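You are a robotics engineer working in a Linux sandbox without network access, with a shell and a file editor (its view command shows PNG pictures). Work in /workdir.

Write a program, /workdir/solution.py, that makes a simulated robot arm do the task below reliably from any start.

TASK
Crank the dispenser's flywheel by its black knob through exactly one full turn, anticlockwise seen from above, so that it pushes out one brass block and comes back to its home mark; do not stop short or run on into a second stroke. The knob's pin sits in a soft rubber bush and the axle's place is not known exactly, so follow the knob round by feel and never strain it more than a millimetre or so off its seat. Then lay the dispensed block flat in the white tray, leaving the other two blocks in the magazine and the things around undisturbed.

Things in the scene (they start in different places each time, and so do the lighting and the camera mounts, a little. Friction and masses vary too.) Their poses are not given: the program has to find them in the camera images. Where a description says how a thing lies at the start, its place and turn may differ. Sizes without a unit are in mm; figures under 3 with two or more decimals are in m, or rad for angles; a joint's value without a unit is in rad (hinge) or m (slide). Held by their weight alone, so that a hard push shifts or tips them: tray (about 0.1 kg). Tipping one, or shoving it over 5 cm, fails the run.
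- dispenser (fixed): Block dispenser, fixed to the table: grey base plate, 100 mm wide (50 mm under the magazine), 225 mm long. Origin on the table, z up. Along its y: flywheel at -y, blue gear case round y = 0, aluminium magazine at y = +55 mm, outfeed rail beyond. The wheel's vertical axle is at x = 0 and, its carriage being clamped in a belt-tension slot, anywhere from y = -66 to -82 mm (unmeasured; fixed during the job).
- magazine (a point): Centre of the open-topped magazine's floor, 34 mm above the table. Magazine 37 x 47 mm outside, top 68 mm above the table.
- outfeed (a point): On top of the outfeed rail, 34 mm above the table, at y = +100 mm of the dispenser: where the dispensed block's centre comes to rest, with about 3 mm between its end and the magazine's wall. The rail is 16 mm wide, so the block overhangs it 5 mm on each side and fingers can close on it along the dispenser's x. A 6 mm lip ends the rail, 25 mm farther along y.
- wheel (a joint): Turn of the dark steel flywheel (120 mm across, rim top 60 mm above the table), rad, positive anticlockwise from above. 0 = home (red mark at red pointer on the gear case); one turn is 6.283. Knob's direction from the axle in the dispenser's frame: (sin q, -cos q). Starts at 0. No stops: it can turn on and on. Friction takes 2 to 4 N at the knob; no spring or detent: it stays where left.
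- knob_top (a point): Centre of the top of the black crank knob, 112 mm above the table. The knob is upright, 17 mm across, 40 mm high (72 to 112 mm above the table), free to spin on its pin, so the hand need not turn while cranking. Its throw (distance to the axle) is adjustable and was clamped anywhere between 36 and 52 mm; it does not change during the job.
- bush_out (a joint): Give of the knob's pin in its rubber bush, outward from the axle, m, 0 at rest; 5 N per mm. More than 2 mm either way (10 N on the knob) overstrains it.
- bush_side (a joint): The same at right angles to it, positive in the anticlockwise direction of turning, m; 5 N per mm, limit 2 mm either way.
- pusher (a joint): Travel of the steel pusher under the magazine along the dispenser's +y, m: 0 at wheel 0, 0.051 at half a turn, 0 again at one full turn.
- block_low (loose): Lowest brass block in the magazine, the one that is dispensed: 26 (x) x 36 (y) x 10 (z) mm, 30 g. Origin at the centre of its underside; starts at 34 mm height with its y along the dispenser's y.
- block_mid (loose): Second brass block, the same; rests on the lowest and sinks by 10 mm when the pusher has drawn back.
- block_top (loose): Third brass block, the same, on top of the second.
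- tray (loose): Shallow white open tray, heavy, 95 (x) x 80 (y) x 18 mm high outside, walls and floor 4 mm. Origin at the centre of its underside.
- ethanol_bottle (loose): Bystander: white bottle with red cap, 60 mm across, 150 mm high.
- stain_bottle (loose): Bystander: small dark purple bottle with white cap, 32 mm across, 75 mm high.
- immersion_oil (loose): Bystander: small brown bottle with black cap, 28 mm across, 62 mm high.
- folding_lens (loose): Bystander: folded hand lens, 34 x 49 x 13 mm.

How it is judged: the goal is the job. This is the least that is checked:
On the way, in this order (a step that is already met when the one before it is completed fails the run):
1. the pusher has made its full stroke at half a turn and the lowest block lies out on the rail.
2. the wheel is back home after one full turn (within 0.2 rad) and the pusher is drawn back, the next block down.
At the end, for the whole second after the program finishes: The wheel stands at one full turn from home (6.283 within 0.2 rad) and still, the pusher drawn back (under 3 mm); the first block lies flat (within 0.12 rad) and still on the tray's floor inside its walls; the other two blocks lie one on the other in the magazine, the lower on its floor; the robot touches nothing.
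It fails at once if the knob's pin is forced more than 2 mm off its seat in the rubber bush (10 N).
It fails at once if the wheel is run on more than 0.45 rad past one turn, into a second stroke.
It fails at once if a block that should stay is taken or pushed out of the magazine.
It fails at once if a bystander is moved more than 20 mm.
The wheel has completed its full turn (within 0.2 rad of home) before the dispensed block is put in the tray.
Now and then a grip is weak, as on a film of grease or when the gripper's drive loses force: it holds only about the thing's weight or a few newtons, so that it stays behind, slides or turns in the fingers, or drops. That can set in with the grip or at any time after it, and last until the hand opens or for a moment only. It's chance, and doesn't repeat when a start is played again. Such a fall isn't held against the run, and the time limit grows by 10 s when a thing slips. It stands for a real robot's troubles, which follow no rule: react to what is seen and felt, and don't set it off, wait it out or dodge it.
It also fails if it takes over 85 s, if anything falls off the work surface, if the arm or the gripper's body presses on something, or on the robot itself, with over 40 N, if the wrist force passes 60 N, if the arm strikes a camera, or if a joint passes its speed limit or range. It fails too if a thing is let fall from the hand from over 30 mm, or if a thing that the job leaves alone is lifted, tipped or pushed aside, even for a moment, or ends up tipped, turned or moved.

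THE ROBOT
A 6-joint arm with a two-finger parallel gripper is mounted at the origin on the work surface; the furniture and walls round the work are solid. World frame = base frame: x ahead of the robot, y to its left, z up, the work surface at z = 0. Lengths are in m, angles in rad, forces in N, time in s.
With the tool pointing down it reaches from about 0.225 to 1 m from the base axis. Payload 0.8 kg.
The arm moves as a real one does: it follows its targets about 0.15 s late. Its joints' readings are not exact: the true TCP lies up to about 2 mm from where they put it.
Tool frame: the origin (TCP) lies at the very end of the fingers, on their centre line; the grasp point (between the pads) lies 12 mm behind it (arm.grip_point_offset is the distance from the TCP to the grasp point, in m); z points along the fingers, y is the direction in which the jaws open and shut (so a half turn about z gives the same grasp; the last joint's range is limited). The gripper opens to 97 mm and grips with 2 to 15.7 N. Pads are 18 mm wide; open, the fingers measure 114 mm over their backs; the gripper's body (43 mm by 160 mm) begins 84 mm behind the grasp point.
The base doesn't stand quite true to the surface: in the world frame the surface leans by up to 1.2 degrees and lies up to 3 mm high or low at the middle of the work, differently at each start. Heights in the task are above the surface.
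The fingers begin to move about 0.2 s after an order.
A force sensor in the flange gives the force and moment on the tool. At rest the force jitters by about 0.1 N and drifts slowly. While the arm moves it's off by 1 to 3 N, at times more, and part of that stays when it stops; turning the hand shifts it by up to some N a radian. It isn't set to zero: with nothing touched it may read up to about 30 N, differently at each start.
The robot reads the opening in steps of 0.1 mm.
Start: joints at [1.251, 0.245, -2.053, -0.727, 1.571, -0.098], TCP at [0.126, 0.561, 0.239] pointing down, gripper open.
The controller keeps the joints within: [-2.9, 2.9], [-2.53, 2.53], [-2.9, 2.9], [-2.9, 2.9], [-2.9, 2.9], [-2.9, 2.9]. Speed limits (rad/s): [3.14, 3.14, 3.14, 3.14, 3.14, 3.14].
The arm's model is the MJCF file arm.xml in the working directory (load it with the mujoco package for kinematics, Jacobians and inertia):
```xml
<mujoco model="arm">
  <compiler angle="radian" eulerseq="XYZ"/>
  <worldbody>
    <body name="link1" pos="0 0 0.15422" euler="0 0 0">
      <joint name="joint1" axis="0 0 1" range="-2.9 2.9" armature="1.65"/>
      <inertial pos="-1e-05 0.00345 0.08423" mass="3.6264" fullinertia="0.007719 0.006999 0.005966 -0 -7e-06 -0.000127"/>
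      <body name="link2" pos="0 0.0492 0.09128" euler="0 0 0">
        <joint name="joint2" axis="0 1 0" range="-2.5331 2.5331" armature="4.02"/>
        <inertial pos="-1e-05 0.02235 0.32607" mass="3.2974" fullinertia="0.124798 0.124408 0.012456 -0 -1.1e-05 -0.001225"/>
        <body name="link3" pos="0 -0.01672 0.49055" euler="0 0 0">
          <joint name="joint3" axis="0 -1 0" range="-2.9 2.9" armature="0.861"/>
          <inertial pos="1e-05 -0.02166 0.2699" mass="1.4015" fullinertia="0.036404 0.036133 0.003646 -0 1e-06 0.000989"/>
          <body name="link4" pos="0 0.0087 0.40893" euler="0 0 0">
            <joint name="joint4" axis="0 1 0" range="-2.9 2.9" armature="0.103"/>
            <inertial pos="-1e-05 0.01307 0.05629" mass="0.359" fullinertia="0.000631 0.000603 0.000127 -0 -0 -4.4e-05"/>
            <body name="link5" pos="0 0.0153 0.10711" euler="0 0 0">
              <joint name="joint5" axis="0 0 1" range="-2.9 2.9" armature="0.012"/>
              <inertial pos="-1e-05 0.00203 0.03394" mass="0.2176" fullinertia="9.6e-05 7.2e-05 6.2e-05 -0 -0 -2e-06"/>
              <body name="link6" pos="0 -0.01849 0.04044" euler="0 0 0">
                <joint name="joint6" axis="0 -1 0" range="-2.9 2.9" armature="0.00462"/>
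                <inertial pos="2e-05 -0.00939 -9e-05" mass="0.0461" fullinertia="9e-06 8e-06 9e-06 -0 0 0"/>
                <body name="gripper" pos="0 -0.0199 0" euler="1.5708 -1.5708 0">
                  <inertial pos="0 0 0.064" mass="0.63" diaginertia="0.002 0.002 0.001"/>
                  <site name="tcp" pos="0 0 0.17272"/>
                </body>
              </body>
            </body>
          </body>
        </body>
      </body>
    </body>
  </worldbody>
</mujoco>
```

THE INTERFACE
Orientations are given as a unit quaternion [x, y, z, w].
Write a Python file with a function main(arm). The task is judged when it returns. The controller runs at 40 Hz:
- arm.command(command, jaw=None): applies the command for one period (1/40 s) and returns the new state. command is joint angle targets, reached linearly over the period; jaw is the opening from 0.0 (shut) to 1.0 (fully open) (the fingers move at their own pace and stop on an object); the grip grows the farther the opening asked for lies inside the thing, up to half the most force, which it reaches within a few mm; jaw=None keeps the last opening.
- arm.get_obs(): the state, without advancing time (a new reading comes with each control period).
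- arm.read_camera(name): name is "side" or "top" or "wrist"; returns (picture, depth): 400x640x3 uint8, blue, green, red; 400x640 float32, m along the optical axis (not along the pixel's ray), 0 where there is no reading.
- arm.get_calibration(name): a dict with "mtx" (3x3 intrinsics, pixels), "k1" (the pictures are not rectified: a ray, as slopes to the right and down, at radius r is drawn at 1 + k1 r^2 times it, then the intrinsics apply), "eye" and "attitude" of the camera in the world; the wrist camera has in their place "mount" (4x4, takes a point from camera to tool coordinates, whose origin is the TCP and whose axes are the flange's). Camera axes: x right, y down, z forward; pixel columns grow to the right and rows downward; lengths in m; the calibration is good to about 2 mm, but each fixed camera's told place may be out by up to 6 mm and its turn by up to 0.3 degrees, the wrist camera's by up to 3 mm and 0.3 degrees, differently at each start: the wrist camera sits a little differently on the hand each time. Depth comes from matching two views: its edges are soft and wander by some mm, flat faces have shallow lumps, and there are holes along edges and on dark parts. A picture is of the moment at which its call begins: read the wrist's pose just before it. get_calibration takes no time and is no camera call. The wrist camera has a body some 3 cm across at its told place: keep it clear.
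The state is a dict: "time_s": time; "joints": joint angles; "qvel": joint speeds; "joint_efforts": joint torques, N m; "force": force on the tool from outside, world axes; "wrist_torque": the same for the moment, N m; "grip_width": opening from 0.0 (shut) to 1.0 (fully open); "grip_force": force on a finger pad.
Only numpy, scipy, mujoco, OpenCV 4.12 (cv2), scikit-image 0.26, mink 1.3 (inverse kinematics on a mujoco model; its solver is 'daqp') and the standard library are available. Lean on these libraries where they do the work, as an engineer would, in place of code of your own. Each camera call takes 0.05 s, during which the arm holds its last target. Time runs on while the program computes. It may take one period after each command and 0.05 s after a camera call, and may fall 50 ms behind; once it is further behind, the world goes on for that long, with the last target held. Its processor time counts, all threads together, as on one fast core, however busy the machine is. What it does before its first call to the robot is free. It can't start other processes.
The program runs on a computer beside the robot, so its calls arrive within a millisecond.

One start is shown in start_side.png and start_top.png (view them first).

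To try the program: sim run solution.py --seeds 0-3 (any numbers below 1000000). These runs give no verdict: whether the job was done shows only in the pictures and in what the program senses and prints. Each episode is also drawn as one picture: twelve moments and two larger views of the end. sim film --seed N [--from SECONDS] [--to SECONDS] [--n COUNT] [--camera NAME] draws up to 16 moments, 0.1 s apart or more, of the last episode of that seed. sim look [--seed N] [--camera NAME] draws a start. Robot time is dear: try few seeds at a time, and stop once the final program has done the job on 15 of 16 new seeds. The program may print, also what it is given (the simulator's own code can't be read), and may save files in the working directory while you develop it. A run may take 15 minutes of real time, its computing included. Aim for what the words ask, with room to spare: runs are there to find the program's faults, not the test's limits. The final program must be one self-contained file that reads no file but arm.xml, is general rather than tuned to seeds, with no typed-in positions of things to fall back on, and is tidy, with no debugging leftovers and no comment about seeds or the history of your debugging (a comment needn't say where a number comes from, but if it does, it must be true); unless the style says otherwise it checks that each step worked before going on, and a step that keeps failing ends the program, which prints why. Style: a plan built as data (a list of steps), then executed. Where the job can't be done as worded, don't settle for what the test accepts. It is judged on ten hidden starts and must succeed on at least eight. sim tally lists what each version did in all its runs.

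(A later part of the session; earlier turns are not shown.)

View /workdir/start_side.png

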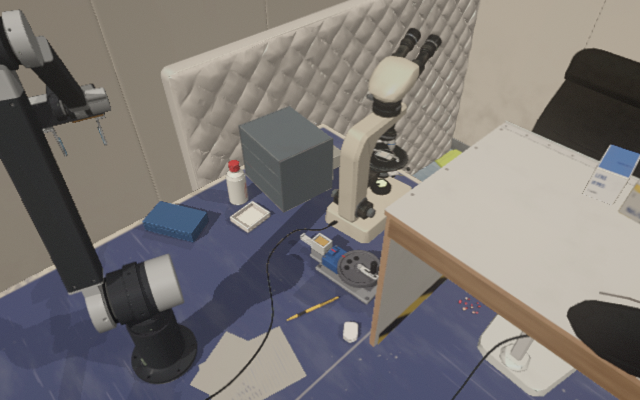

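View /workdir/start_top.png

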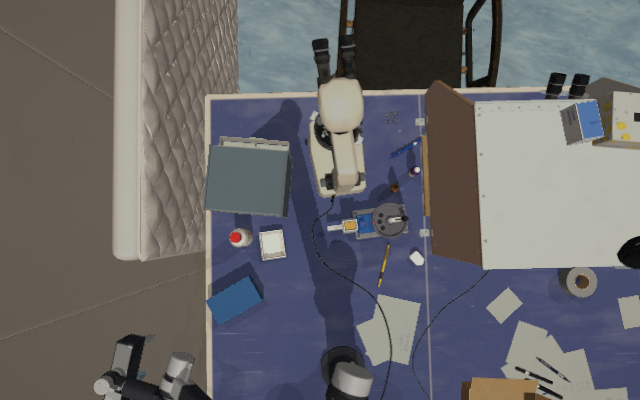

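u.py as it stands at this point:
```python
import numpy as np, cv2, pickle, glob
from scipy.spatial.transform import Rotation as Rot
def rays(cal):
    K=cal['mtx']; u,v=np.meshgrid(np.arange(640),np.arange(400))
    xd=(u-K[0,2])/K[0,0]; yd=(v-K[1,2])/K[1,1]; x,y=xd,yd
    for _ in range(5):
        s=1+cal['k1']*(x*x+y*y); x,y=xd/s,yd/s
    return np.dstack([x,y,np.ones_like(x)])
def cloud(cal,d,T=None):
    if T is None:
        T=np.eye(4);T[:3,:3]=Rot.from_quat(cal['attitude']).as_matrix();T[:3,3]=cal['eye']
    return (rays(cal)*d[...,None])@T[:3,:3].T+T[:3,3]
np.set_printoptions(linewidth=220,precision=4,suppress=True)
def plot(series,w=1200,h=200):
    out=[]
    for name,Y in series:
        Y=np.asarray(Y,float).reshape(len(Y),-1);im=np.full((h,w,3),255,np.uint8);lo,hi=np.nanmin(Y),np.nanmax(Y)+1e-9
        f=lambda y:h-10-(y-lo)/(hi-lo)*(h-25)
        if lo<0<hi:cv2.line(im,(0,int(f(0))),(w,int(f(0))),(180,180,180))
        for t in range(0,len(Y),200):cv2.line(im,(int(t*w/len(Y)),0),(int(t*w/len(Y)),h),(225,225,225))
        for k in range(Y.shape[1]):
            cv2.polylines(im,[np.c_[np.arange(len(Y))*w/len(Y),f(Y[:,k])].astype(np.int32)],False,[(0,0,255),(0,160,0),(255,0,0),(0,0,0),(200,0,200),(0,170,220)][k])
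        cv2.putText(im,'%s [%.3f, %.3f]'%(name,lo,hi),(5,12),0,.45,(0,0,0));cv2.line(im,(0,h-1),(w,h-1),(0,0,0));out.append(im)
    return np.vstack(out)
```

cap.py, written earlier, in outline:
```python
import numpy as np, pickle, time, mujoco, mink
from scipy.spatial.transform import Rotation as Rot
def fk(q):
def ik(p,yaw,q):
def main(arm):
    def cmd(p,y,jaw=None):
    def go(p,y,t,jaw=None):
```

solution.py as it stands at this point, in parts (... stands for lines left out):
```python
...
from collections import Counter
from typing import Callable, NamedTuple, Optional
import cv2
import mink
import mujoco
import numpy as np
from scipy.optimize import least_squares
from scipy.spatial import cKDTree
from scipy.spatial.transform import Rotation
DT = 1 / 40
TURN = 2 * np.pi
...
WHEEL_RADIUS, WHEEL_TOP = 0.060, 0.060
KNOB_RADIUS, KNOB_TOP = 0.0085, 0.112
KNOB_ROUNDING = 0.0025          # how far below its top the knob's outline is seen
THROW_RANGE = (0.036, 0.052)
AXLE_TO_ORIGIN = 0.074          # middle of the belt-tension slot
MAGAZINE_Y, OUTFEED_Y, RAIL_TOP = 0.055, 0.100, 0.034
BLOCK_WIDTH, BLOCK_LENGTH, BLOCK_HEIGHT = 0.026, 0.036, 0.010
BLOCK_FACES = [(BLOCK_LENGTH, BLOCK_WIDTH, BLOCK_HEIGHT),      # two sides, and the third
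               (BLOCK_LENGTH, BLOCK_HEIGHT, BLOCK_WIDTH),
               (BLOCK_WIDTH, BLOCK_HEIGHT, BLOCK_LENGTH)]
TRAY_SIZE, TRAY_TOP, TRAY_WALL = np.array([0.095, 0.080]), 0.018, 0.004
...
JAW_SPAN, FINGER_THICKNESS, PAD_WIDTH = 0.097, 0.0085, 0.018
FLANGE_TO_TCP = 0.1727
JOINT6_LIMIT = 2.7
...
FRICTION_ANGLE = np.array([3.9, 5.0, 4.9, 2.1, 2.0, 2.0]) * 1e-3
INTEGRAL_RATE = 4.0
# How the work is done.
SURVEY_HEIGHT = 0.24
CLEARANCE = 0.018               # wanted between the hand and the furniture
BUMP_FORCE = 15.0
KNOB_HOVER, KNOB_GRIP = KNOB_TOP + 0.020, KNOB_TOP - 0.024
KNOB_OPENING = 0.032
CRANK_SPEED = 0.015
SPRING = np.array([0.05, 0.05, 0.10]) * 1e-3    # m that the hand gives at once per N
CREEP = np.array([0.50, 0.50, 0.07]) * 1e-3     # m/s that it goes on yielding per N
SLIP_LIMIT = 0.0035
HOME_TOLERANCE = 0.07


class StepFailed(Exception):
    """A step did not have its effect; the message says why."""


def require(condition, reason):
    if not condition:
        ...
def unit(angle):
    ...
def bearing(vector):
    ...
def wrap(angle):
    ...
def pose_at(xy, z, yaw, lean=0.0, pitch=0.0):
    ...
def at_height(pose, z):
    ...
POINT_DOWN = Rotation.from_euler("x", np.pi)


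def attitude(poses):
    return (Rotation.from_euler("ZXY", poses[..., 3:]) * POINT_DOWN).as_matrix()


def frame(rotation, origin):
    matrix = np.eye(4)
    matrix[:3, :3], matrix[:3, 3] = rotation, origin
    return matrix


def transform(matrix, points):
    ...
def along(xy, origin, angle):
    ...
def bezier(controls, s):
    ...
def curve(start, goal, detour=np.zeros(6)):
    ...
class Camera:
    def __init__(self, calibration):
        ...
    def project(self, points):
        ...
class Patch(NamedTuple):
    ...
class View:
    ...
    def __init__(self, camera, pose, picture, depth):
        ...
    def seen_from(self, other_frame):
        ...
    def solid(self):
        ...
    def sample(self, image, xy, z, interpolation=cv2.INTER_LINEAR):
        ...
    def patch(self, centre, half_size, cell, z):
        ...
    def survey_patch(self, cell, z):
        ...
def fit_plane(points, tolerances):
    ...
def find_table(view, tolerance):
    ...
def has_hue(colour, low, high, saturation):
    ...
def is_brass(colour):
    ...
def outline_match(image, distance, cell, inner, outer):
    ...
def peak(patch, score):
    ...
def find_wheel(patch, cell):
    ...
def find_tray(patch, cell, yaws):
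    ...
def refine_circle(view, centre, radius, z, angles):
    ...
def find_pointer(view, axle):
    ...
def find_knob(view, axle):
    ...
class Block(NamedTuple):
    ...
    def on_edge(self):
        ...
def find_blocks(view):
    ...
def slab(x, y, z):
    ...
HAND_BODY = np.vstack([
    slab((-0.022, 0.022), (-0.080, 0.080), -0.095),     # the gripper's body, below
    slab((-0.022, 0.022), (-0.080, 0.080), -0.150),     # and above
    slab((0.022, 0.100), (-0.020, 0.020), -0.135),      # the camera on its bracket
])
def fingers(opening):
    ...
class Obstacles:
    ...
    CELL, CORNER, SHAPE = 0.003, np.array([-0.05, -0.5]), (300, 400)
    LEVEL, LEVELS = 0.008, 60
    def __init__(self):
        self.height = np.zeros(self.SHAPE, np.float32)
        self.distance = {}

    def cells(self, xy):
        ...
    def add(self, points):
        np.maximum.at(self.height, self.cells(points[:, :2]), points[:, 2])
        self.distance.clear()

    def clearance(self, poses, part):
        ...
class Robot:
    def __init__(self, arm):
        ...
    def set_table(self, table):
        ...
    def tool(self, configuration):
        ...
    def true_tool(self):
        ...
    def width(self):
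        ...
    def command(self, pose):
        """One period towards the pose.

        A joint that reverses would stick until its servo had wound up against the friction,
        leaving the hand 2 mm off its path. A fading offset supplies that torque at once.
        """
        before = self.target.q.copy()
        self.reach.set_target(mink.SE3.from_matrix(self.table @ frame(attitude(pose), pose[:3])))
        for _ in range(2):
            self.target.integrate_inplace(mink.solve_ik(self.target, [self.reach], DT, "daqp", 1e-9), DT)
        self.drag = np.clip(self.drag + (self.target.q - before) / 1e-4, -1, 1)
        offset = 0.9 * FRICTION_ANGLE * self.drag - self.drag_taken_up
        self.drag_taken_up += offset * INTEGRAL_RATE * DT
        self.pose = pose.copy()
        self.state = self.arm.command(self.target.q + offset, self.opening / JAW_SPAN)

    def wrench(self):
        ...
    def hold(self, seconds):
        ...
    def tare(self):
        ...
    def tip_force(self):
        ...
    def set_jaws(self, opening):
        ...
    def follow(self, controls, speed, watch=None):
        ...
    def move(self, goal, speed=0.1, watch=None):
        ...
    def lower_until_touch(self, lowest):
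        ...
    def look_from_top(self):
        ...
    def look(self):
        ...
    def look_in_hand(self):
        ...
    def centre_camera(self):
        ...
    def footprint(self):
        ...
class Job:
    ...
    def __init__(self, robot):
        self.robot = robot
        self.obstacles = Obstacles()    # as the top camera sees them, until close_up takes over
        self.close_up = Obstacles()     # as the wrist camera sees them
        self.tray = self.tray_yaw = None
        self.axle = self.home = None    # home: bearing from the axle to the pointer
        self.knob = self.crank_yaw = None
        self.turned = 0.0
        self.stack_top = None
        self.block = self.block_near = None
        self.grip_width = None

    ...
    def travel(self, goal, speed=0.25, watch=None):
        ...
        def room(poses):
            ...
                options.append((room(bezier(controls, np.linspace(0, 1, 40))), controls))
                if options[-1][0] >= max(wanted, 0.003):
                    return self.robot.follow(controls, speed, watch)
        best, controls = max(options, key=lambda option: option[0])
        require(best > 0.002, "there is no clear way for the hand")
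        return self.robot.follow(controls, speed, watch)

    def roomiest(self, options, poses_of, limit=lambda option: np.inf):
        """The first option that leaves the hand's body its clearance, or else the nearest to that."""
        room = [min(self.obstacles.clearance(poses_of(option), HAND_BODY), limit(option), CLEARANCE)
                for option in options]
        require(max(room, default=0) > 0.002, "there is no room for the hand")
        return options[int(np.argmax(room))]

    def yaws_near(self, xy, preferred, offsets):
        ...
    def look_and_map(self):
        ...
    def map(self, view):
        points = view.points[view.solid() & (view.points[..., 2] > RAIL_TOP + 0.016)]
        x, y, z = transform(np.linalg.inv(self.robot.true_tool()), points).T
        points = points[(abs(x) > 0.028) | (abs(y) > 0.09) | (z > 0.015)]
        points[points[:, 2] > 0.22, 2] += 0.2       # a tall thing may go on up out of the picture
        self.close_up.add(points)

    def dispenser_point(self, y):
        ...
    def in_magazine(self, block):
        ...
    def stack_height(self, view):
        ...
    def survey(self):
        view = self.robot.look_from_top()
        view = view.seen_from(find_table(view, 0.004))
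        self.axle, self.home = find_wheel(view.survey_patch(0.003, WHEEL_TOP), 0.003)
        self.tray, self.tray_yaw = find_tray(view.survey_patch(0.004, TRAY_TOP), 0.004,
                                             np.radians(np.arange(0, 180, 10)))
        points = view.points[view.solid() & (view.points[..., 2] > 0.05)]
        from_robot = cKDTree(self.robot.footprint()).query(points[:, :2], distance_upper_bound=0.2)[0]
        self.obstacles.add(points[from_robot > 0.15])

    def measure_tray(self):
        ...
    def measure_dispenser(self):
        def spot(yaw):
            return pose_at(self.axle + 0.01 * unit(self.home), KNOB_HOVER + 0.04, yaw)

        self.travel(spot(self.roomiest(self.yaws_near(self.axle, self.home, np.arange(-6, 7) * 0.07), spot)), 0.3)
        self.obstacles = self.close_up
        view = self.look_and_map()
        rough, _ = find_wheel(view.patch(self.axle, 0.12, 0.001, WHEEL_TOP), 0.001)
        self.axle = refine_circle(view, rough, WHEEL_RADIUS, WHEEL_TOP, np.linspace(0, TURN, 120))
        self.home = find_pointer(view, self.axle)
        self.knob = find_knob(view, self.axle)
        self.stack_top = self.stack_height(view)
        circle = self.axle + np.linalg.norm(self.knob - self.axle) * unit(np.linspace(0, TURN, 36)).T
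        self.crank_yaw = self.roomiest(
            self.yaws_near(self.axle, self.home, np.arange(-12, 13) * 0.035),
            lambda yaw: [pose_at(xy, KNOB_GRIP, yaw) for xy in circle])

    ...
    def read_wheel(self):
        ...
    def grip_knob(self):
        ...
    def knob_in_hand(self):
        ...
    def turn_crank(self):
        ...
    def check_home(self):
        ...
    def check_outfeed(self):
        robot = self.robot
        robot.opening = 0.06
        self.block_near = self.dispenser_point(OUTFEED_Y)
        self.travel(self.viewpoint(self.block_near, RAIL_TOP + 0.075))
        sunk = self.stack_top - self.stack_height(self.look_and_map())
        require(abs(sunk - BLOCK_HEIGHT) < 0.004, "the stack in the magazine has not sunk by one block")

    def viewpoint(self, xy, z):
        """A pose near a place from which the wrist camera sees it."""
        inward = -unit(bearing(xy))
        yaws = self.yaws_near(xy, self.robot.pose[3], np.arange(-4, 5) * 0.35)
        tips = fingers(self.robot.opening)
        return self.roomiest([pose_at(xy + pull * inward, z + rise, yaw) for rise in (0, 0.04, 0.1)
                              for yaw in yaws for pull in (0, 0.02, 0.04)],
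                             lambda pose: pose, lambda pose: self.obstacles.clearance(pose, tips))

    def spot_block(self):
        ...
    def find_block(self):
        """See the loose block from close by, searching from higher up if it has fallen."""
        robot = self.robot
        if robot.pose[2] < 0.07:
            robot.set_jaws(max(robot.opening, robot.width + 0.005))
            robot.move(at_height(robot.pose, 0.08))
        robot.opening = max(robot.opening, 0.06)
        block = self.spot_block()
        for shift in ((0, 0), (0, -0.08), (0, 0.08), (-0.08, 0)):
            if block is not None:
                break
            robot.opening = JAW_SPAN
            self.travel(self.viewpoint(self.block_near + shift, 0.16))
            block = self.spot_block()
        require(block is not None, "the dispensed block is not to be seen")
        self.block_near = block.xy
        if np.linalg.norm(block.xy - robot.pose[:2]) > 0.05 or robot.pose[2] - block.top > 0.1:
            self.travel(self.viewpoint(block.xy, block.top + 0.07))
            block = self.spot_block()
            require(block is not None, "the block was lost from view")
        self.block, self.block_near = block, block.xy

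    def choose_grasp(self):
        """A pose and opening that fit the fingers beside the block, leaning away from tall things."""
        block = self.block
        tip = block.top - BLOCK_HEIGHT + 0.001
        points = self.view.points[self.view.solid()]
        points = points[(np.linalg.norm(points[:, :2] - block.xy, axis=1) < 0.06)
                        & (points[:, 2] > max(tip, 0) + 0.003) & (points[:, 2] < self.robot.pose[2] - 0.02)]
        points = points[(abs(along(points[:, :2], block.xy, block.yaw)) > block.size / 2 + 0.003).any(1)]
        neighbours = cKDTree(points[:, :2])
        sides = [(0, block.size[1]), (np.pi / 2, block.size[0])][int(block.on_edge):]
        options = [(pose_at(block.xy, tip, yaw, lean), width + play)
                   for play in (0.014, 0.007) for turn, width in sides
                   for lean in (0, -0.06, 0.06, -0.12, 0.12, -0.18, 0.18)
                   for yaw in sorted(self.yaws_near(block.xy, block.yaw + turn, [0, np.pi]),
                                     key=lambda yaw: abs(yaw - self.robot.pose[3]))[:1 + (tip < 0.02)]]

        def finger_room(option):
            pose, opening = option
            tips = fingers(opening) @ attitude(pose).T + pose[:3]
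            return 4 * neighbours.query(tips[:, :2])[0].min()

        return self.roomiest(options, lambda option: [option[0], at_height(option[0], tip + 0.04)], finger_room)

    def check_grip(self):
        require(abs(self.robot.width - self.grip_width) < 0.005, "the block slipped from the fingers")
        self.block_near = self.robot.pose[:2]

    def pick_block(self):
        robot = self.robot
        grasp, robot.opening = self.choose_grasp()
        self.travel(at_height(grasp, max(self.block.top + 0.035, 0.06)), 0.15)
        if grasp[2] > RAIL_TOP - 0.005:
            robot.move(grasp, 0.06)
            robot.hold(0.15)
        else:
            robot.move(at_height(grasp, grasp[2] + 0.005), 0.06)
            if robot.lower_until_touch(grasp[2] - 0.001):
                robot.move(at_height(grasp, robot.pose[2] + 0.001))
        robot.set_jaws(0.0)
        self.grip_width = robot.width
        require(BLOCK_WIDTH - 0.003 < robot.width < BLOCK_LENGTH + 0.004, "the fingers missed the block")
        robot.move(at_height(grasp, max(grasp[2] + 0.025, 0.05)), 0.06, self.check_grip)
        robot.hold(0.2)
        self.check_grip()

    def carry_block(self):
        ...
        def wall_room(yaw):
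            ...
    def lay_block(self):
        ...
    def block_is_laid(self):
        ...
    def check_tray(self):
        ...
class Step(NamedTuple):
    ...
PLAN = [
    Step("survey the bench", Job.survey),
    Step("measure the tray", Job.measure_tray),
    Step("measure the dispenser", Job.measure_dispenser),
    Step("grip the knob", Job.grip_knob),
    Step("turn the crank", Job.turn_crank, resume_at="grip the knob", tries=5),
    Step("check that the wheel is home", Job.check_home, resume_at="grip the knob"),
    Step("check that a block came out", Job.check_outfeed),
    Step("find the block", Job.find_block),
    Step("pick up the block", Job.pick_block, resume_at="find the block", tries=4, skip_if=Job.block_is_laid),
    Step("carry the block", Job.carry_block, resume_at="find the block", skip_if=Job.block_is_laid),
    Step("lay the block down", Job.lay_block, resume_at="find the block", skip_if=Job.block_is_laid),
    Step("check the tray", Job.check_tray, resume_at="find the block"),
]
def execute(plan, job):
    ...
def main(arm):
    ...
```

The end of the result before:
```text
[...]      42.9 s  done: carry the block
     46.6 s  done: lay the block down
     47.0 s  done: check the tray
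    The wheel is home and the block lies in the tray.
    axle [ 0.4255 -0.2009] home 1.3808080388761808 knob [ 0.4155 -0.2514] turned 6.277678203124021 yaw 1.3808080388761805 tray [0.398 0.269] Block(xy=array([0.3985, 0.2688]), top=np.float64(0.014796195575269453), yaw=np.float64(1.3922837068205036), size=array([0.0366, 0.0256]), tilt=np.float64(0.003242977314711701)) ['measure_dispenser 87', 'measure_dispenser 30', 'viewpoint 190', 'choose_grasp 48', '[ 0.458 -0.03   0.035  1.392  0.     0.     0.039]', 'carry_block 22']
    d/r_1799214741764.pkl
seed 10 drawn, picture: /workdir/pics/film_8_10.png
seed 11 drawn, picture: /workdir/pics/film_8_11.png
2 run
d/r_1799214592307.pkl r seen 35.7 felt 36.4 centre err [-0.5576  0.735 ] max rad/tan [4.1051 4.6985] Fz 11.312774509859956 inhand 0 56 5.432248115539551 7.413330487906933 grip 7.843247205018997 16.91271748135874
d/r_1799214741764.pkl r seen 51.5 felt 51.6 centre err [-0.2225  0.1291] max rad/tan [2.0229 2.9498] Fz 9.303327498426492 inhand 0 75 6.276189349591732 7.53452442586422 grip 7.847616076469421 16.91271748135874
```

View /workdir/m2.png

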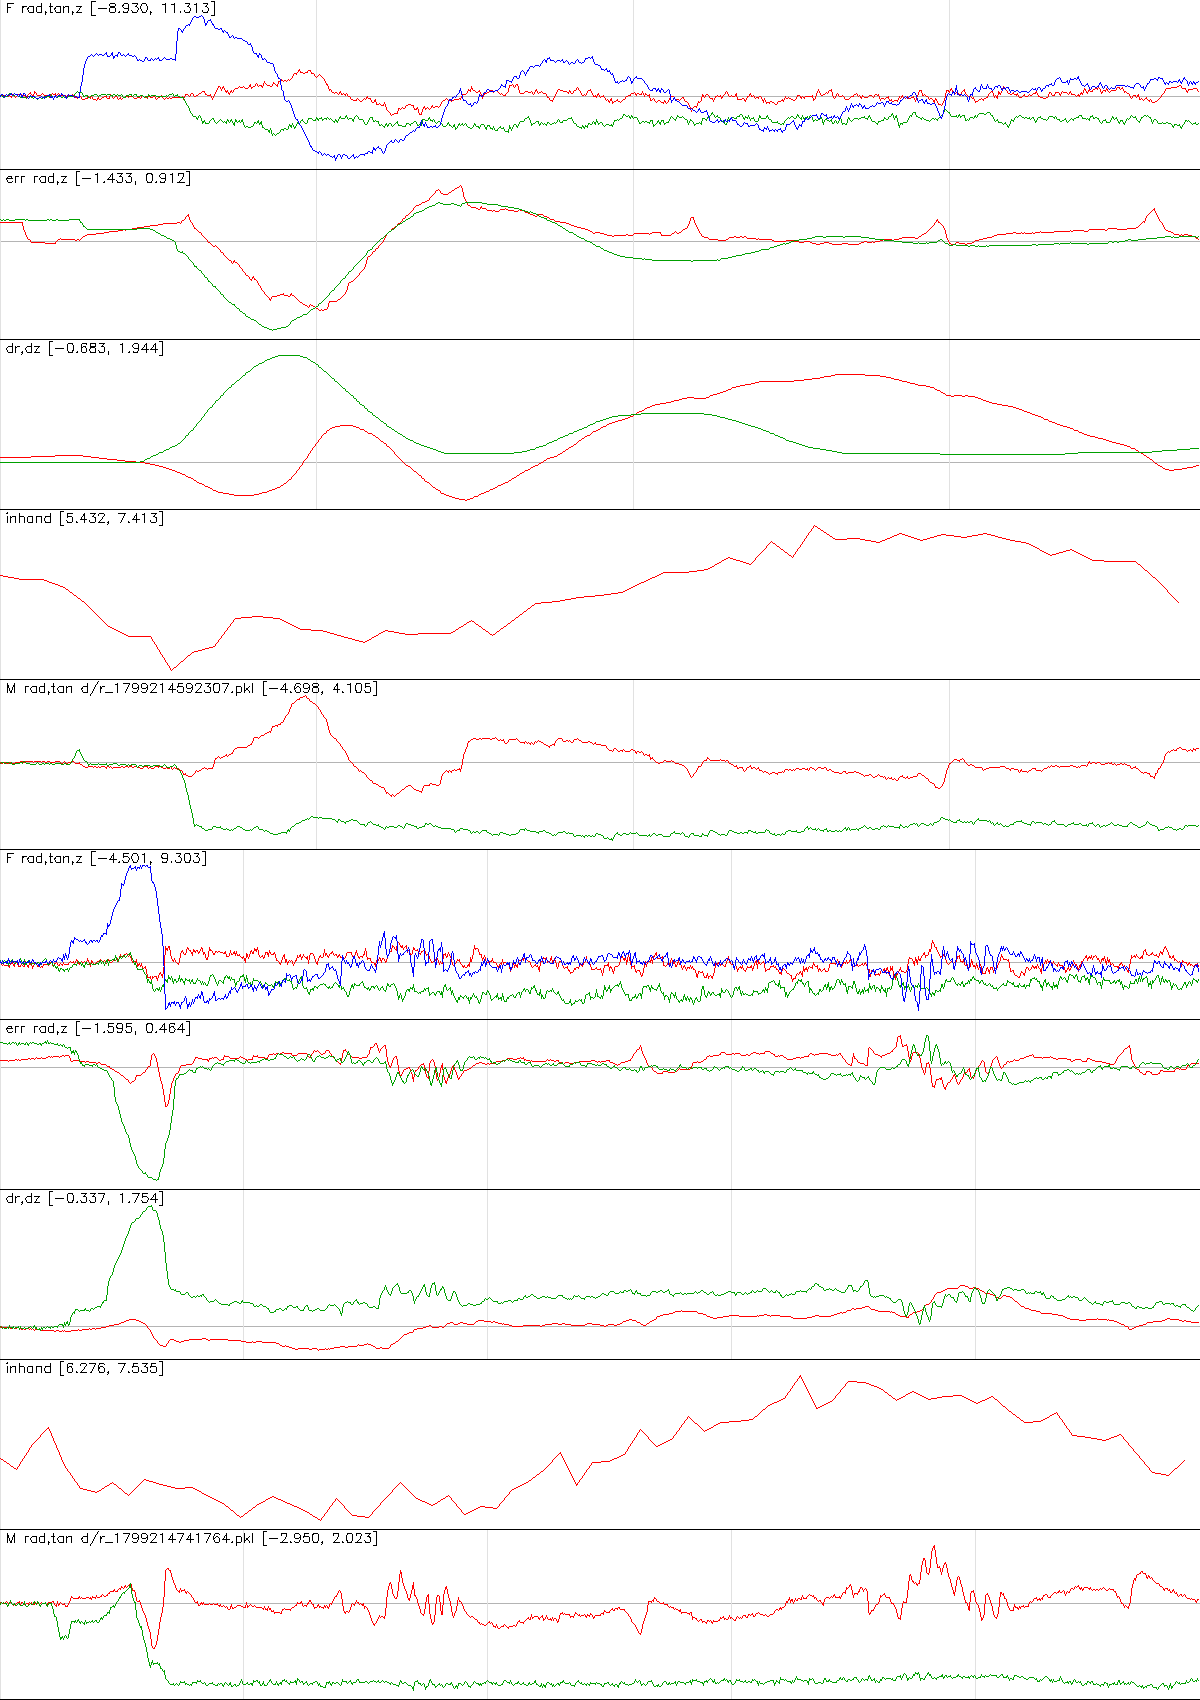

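```bash
cd /workdir; cat > ed.py <<'E'
s=open('solution.py').read()
def R(a,b):
    global s
    assert s.count(a)==1,(s.count(a),a)
    s=s.replace(a,b)
def W(): open('solution.py','w').write(s);open('dev.py','w').write(s+open('devtail.py').read())
E
python - <<'E'
from ed import *
R('''        self.obstacles = Obstacles()    # as the top camera sees them, until close_up takes over
        self.close_up = Obstacles()     # as the wrist camera sees them
''','''        self.obstacles = Obstacles()
''')
R('''        self.obstacles.add(points[from_robot > 0.15])
''','''        self.obstacles.overhead = points[from_robot > 0.15]
        self.obstacles.align_overhead(np.zeros(2))
''')
R("view.points[..., 2] > 0.05)]","view.points[..., 2] > KNOB_TOP + 0.015)]")
R("self.close_up.add(points)","self.obstacles.add(points)")
R('''        self.obstacles = self.close_up
''','')
R('''        self.axle = refine_circle(view, rough, WHEEL_RADIUS, WHEEL_TOP, np.linspace(0, TURN, 120))
''','''        axle = refine_circle(view, rough, WHEEL_RADIUS, WHEEL_TOP, np.linspace(0, TURN, 120))
        self.obstacles.align_overhead(axle - self.axle)
        self.axle = axle
''')
R('''        self.height = np.zeros(self.SHAPE, np.float32)
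        self.distance = {}
''','''        self.overhead = np.zeros((0, 3))                    # tall things, from the top camera
        self.close_up = np.zeros(self.SHAPE, np.float32)    # heights from the wrist camera
        self.height, self.distance = self.close_up, {}
''')
R('''        np.maximum.at(self.height, self.cells(points[:, :2]), points[:, 2])
        self.distance.clear()
''','''        np.maximum.at(self.close_up, self.cells(points[:, :2]), points[:, 2])
        self.redraw()

    def align_overhead(self, shift):
        self.overhead[:, :2] += shift
        self.redraw()

    def redraw(self):
        self.height, self.distance = self.close_up.copy(), {}
        np.maximum.at(self.height, self.cells(self.overhead[:, :2]), self.overhead[:, 2])
''')
R("        self.obstacles.align_overhead(np.zeros(2))\n","        self.obstacles.redraw()\n")
R("/ 1e-4, -1, 1)","/ 2e-4, -1, 1)")
R("[0.05, 0.05, 0.10]","[0.04, 0.04, 0.07]")
R("self.travel(self.viewpoint(self.block_near, RAIL_TOP + 0.075))","self.travel(self.viewpoint(self.dispenser_point((MAGAZINE_Y + OUTFEED_Y) / 2), 0.115))")
R('''[pose_at(xy + pull * inward, z + rise, yaw) for rise in (0, 0.04, 0.1)
                              for yaw in yaws for pull in (0, 0.02, 0.04)],''','''[pose_at(xy - 0.03 * unit(yaw) + pull * inward, z + rise, yaw)
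                              for rise in (0, 0.04, 0.1) for yaw in yaws for pull in (0, 0.02, 0.04, 0.06)],''')
R("robot.pose[:2]) > 0.05 or","robot.pose[:2]) > 0.1 or")
R('''        options = [(pose_at(block.xy, tip, yaw, lean), width + play)
                   for play in (0.014, 0.007) for turn, width in sides
                   for lean in (0, -0.06, 0.06, -0.12, 0.12, -0.18, 0.18)
                   for yaw in sorted(self.yaws_near(block.xy, block.yaw + turn, [0, np.pi]),
                                     key=lambda yaw: abs(yaw - self.robot.pose[3]))[:1 + (tip < 0.02)]]
''','''        leans = sorted(np.arange(-8, 9) * 0.05, key=abs)
        options = [(advanced(pose_at(block.xy, block.top - BLOCK_HEIGHT / 2, yaw, lean), 0.0045), width + play)
                   for play in (0.014, 0.007) for turn, width in sides
                   for yaw in sorted(self.yaws_near(block.xy, block.yaw + turn, [0, np.pi]),
                                     key=lambda yaw: abs(yaw - self.robot.pose[3]))
                   for lean in leans]
''')
R('''        return self.roomiest(options, lambda option: [option[0], at_height(option[0], tip + 0.04)], finger_room)
''','''        return self.roomiest(options, lambda option: [option[0], at_height(option[0], tip + 0.03),
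                                                      advanced(option[0], -APPROACH)], finger_room, 0.012)
''')
R('''limit=lambda option: np.inf):''','''limit=lambda option: np.inf, enough=CLEARANCE):''')
R('''        room = [min(self.obstacles.clearance(poses_of(option), HAND_BODY), limit(option), CLEARANCE)
                for option in options]
''','''        room = []
        for option in options:
            room.append(min(self.obstacles.clearance(poses_of(option), HAND_BODY), limit(option)))
            if room[-1] >= enough:
                return option
''')
R('''def frame(rotation''','''def advanced(pose, distance):
    """The pose moved along its own fingers."""
    return np.r_[pose[:3] + distance * attitude(pose)[:, 2], pose[3:]]


def frame(rotation''')
R("at_height(grasp, max(self.block.top + 0.035, 0.06)), 0.15)","advanced(grasp, -APPROACH), 0.15)")
R("robot.move(at_height(grasp, grasp[2] + 0.005), 0.06)","robot.move(at_height(grasp, grasp[2] + 0.005 + 0.03 * abs(grasp[4])), 0.06)")
R("HOME_TOLERANCE = 0.07\n","HOME_TOLERANCE = 0.07\nAPPROACH = 0.055                # straight run-in to the block\n")
W()
E
sim run dev.py --seeds 10; sim run dev.py --seeds 13;  python an.py $(ls d/r_*|tail -2); cat > hm.py <<'E'
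from u import *
import sys
H=pickle.load(open(sys.argv[1],'rb'))['H']
V=cv2.resize(cv2.applyColorMap(np.clip(H/.5*255,0,255).astype(np.uint8),cv2.COLORMAP_TURBO)[::-1,::-1],None,fx=3,fy=3,interpolation=0)
for x in np.arange(0,.85,.1):r=int((.85-x)*1000);cv2.line(V,(0,r),(1200,r),(99,99,99));cv2.putText(V,'%.1f'%x,(0,r),0,.5,(255,255,255))
for y in np.arange(-.4,.7,.1):c=int((.7-y)*1000);cv2.line(V,(c,0),(c,900),(99,99,99));cv2.putText(V,'%.1f'%y,(c,890),0,.5,(255,255,255))
cv2.imwrite('m.png',V)
E
python hm.py $(ls d/r_*|tail -1)
```

View /workdir/m.png

View /workdir/m2.png

```text
seed 10: ran (41.86 s, 0.38 s of it while the program computed)
  peaks (forces smoothed over 0.04 s; joint_speed as a share of its limit): {'wrist_N': 4.62, 'joint_speed': 0.67}
  printed:
      0.0 s  done: survey the bench
      2.2 s  done: measure the tray
      4.0 s  done: measure the dispenser
      8.8 s  done: grip the knob
     29.3 s  done: turn the crank
     30.6 s  done: check that the wheel is home
     32.0 s  done: check that a block came out
     32.4 s  done: find the block
     35.2 s  done: pick up the block
     36.9 s  done: carry the block
     40.1 s  done: lay the block down
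     40.5 s  done: check the tray
    The wheel is home and the block lies in the tray.
    axle [ 0.5034 -0.2026] home 1.4330601358345523 knob [ 0.4976 -0.2422] turned 6.275541682625881 yaw 1.4330601358345518 tray [0.43  0.201] Block(xy=array([0.4288, 0.2004]), top=np.float64(0.015155383948302716), yaw=np.float64(2.48940600765519), size=array([0.0357, 0.0257]), tilt=np.float64(0.0022919311240192685)) ['measure_dispenser 84', 'measure_dispenser 39', 'viewpoint 32', 'choose_grasp 13', '[ 0.529 -0.035  0.037  1.435 -0.35   0.     0.039]', 'carry_block 21']
    d/r_1799214899052.pkl
seed 10 drawn, picture: /workdir/pics/film_9_10.png
1 run
seed 13: ran (42.14 s, 0.32 s of it while the program computed)
  peaks (forces smoothed over 0.04 s; joint_speed as a share of its limit): {'wrist_N': 5.45, 'joint_speed': 0.43}
  printed:
      0.0 s  done: survey the bench
      2.1 s  done: measure the tray
      3.9 s  done: measure the dispenser
      8.6 s  done: grip the knob
     29.4 s  done: turn the crank
     30.8 s  done: check that the wheel is home
     32.1 s  done: check that a block came out
     32.5 s  done: find the block
     35.2 s  done: pick up the block
     36.9 s  done: carry the block
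     40.4 s  done: lay the block down
     40.8 s  done: check the tray
    The wheel is home and the block lies in the tray.
    axle [ 0.4987 -0.1526] home 1.4825306888100886 knob [ 0.4947 -0.1927] turned 6.27376156629899 yaw 1.4825306888100886 tray [0.39  0.244] Block(xy=array([0.3893, 0.2445]), top=np.float64(0.014431231181228507), yaw=np.float64(1.5053287698238602), size=array([0.0361, 0.0251]), tilt=np.float64(0.006218477356429069)) ['measure_dispenser 71', 'measure_dispenser 25', 'viewpoint 18', 'choose_grasp 12', '[ 0.516  0.026  0.036  1.485 -0.2    0.     0.039]', 'carry_block 18']
    d/r_1799214976532.pkl
seed 13 drawn, picture: /workdir/pics/film_10_13.png
1 run
d/r_1799214899052.pkl r seen 40.0 felt 39.5 centre err [-0.0689 -0.6253] max rad/tan [2.1807 3.9397] Fz 4.428972474952317 inhand 0 58 7.063501514494419 8.564144372940063 grip 7.847232967615128 16.91271748135874
d/r_1799214976532.pkl r seen 40.2 felt 39.9 centre err [ 0.1227 -0.573 ] max rad/tan [2.1978 3.9313] Fz 4.997198912698773 inhand 0 59 6.969447247684002 8.538035675883293 grip 7.8494225442409515 16.91271748135874
```

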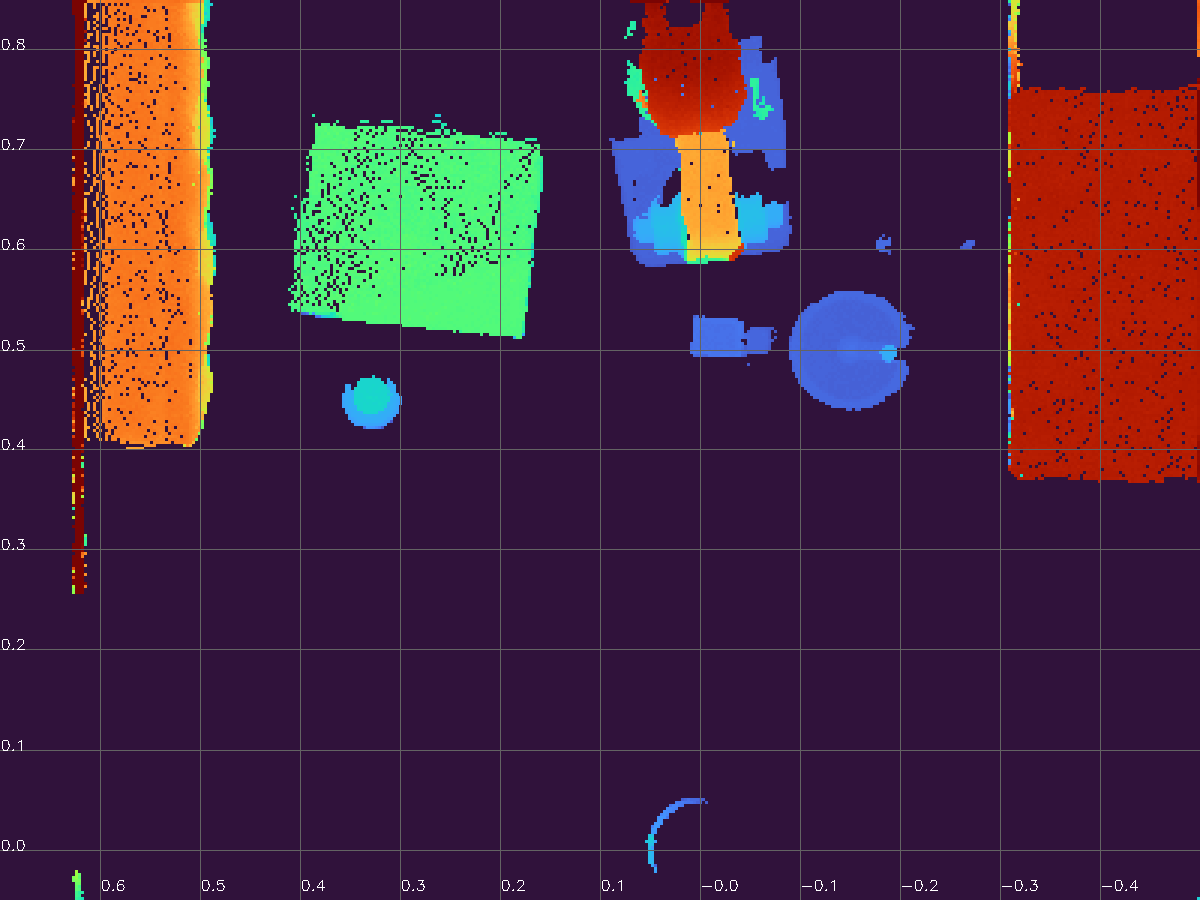

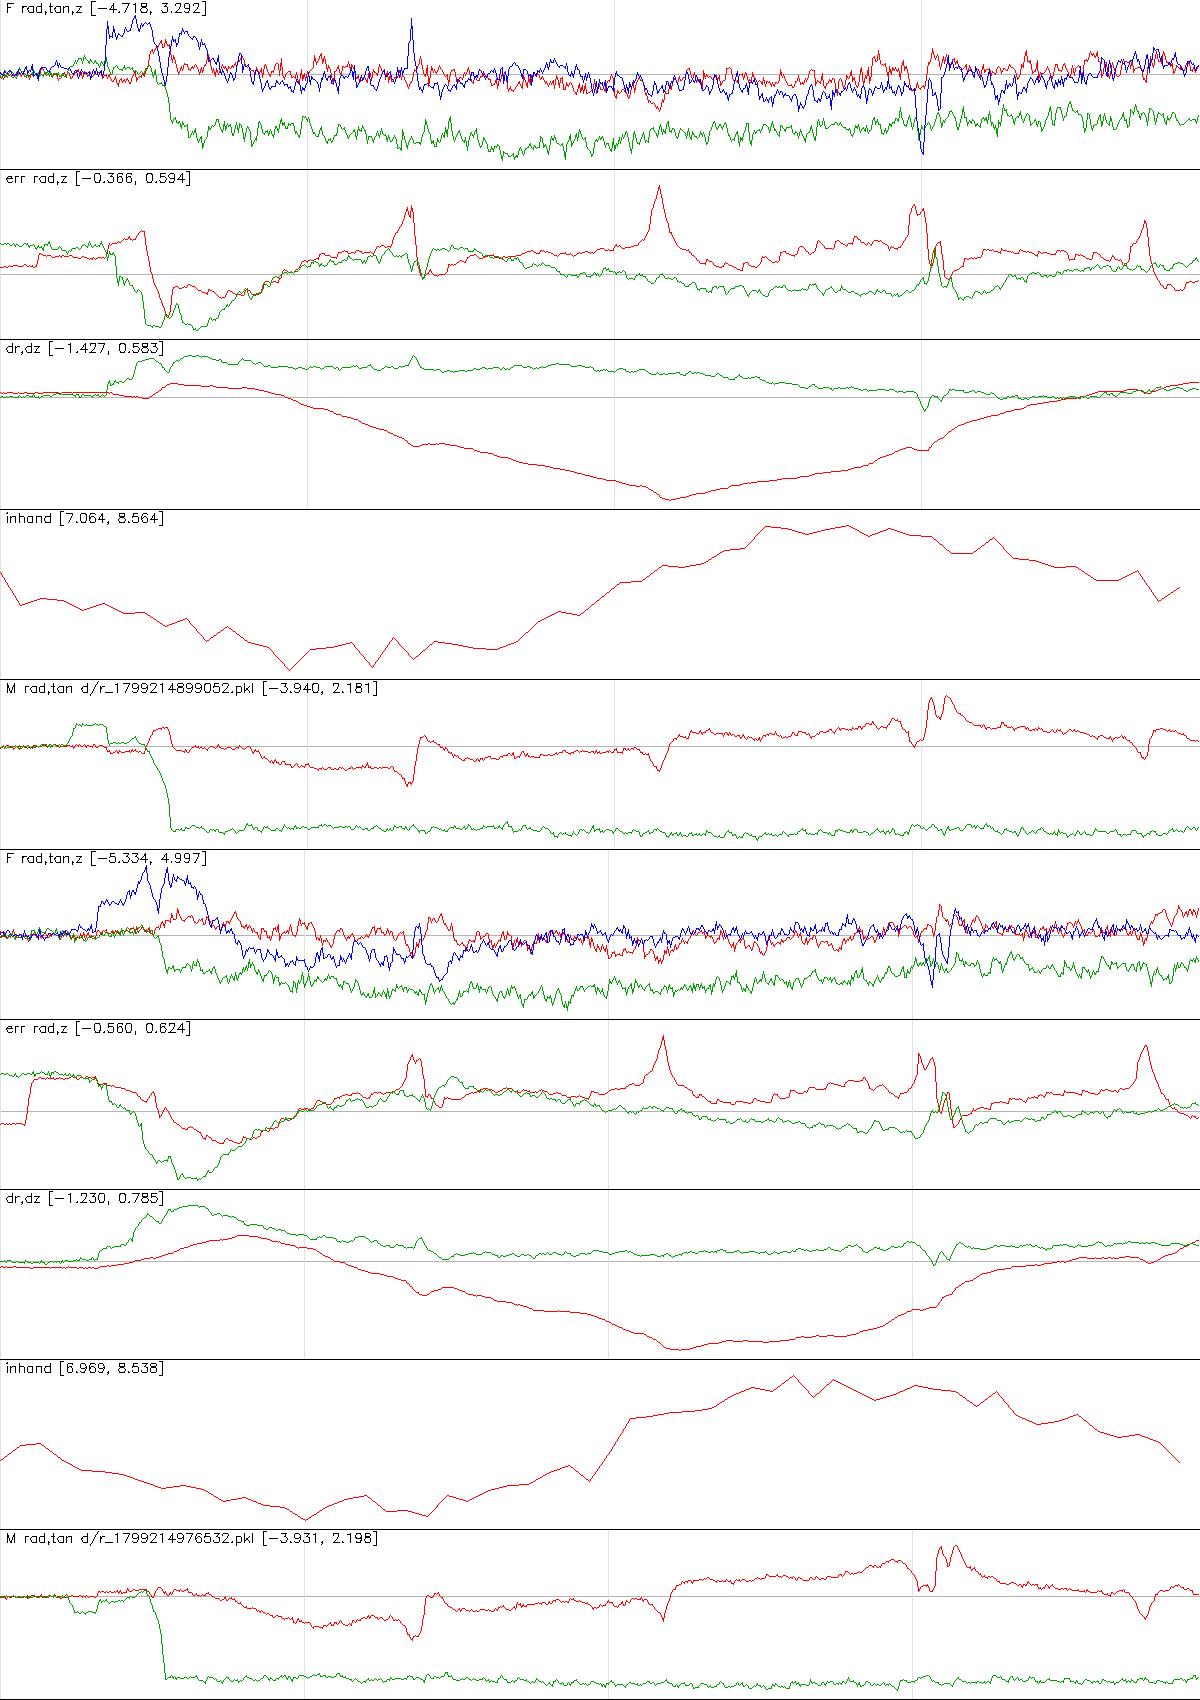

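```bash
cd /workdir; sim film --seed 10 --from 33.5 --to 41 --n 16 --camera wrist
```

View /workdir/pics/film_9_10.png

```text
picture: /workdir/pics/part_0_10.png
```

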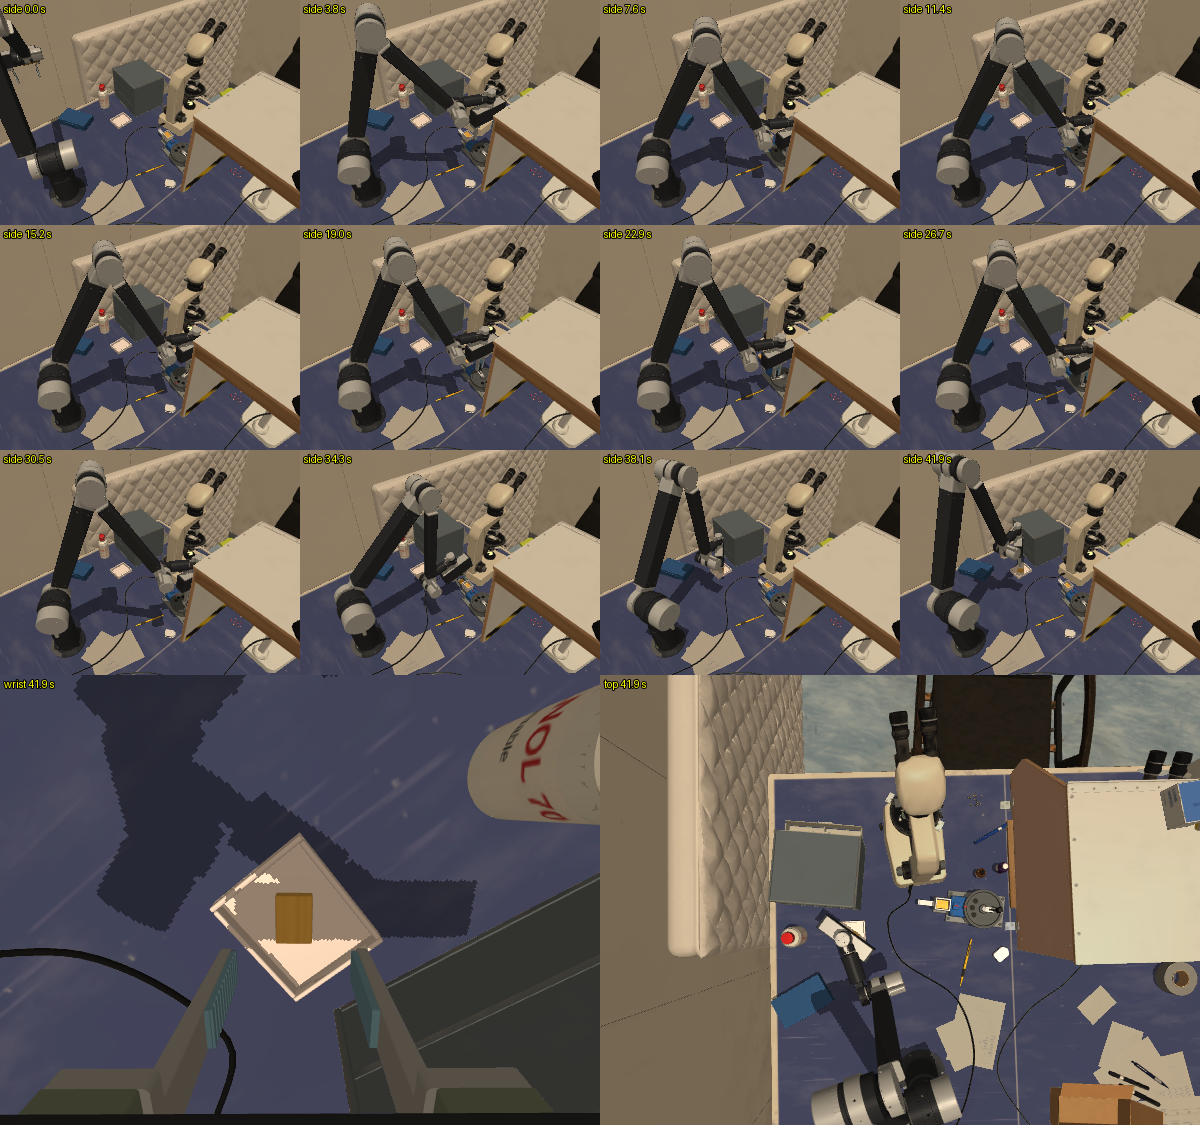

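View /workdir/pics/part_0_10.png

```bash
cd /workdir; cat > pl.py <<'E'
from u import *
import sys
from cap import fk
for f in sys.argv[1:]:
    L=pickle.load(open(f,'rb'))['log'];n=[l[4] for l in L]
    for i in range(len(L)-1):
        if n[i]=='lower_until_touch' and n[i+1]!=n[i]:
            z=lambda l:(np.linalg.inv(l[6])@fk(l[0]['joints']))[2,3]*1e3
            print(f,'touch t %.1f z %.1f w %.1f'%(L[i][0]['time_s'],z(L[i]),L[i][0]['grip_width']*97),np.round([l[0]['force'][2]-l[3][2] for l in L[i-9:i+24:3]],1))
E
python pl.py $(ls d/r_*|tail -3)
```

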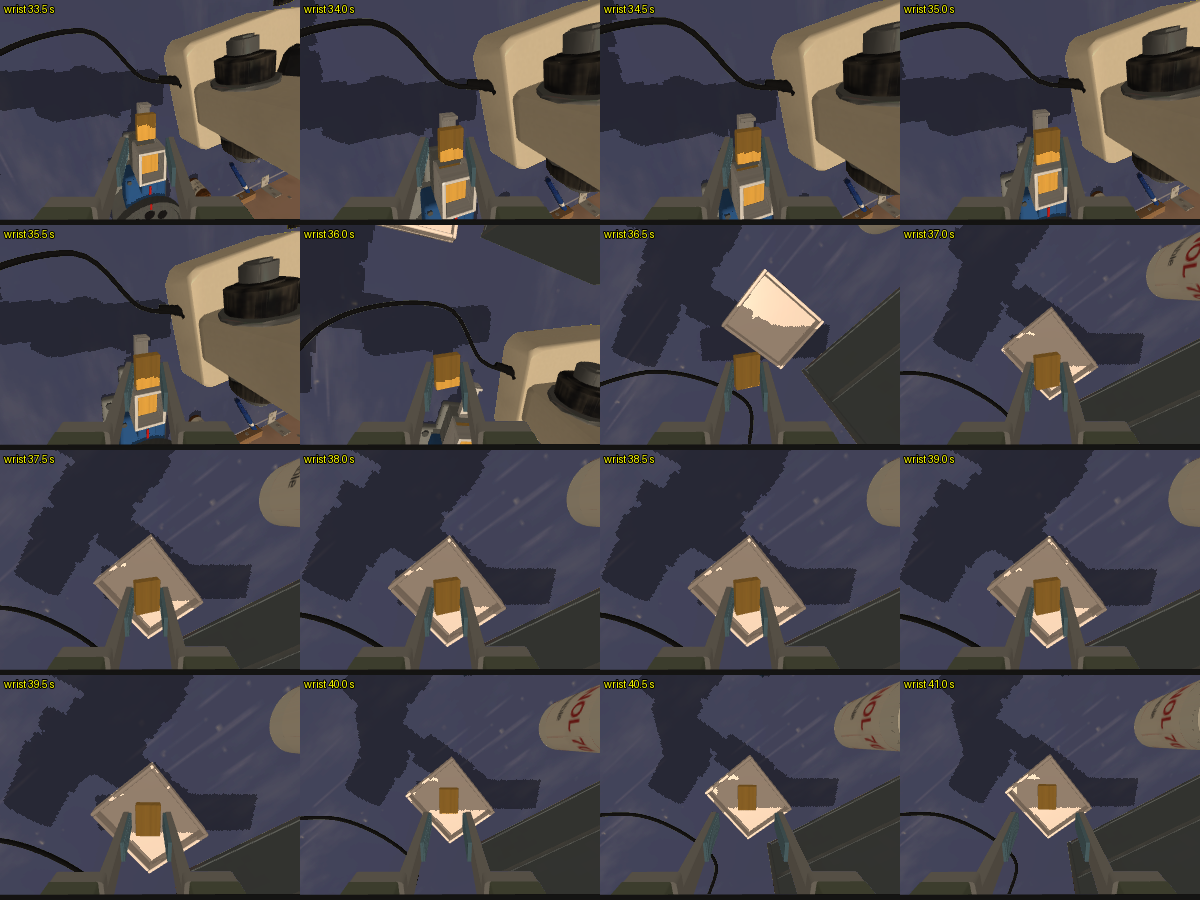

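```text
d/r_1799214741764.pkl touch t 45.4 z 6.1 w 26.1 [-0.7 -0.5  1.4  4.5  3.6  5.2 -1.4 -0.4 -0.7 -0.9 -0.6]
d/r_1799214899052.pkl touch t 38.9 z 10.0 w 27.0 [ 0.2 -0.4  1.7  4.   3.6  4.2  1.   0.7  0.7  0.4  0.5]
d/r_1799214976532.pkl touch t 39.2 z 7.9 w 26.5 [0.9 0.8 1.5 5.1 4.4 4.8 0.5 0.9 0.7 0.7 0.9]
```

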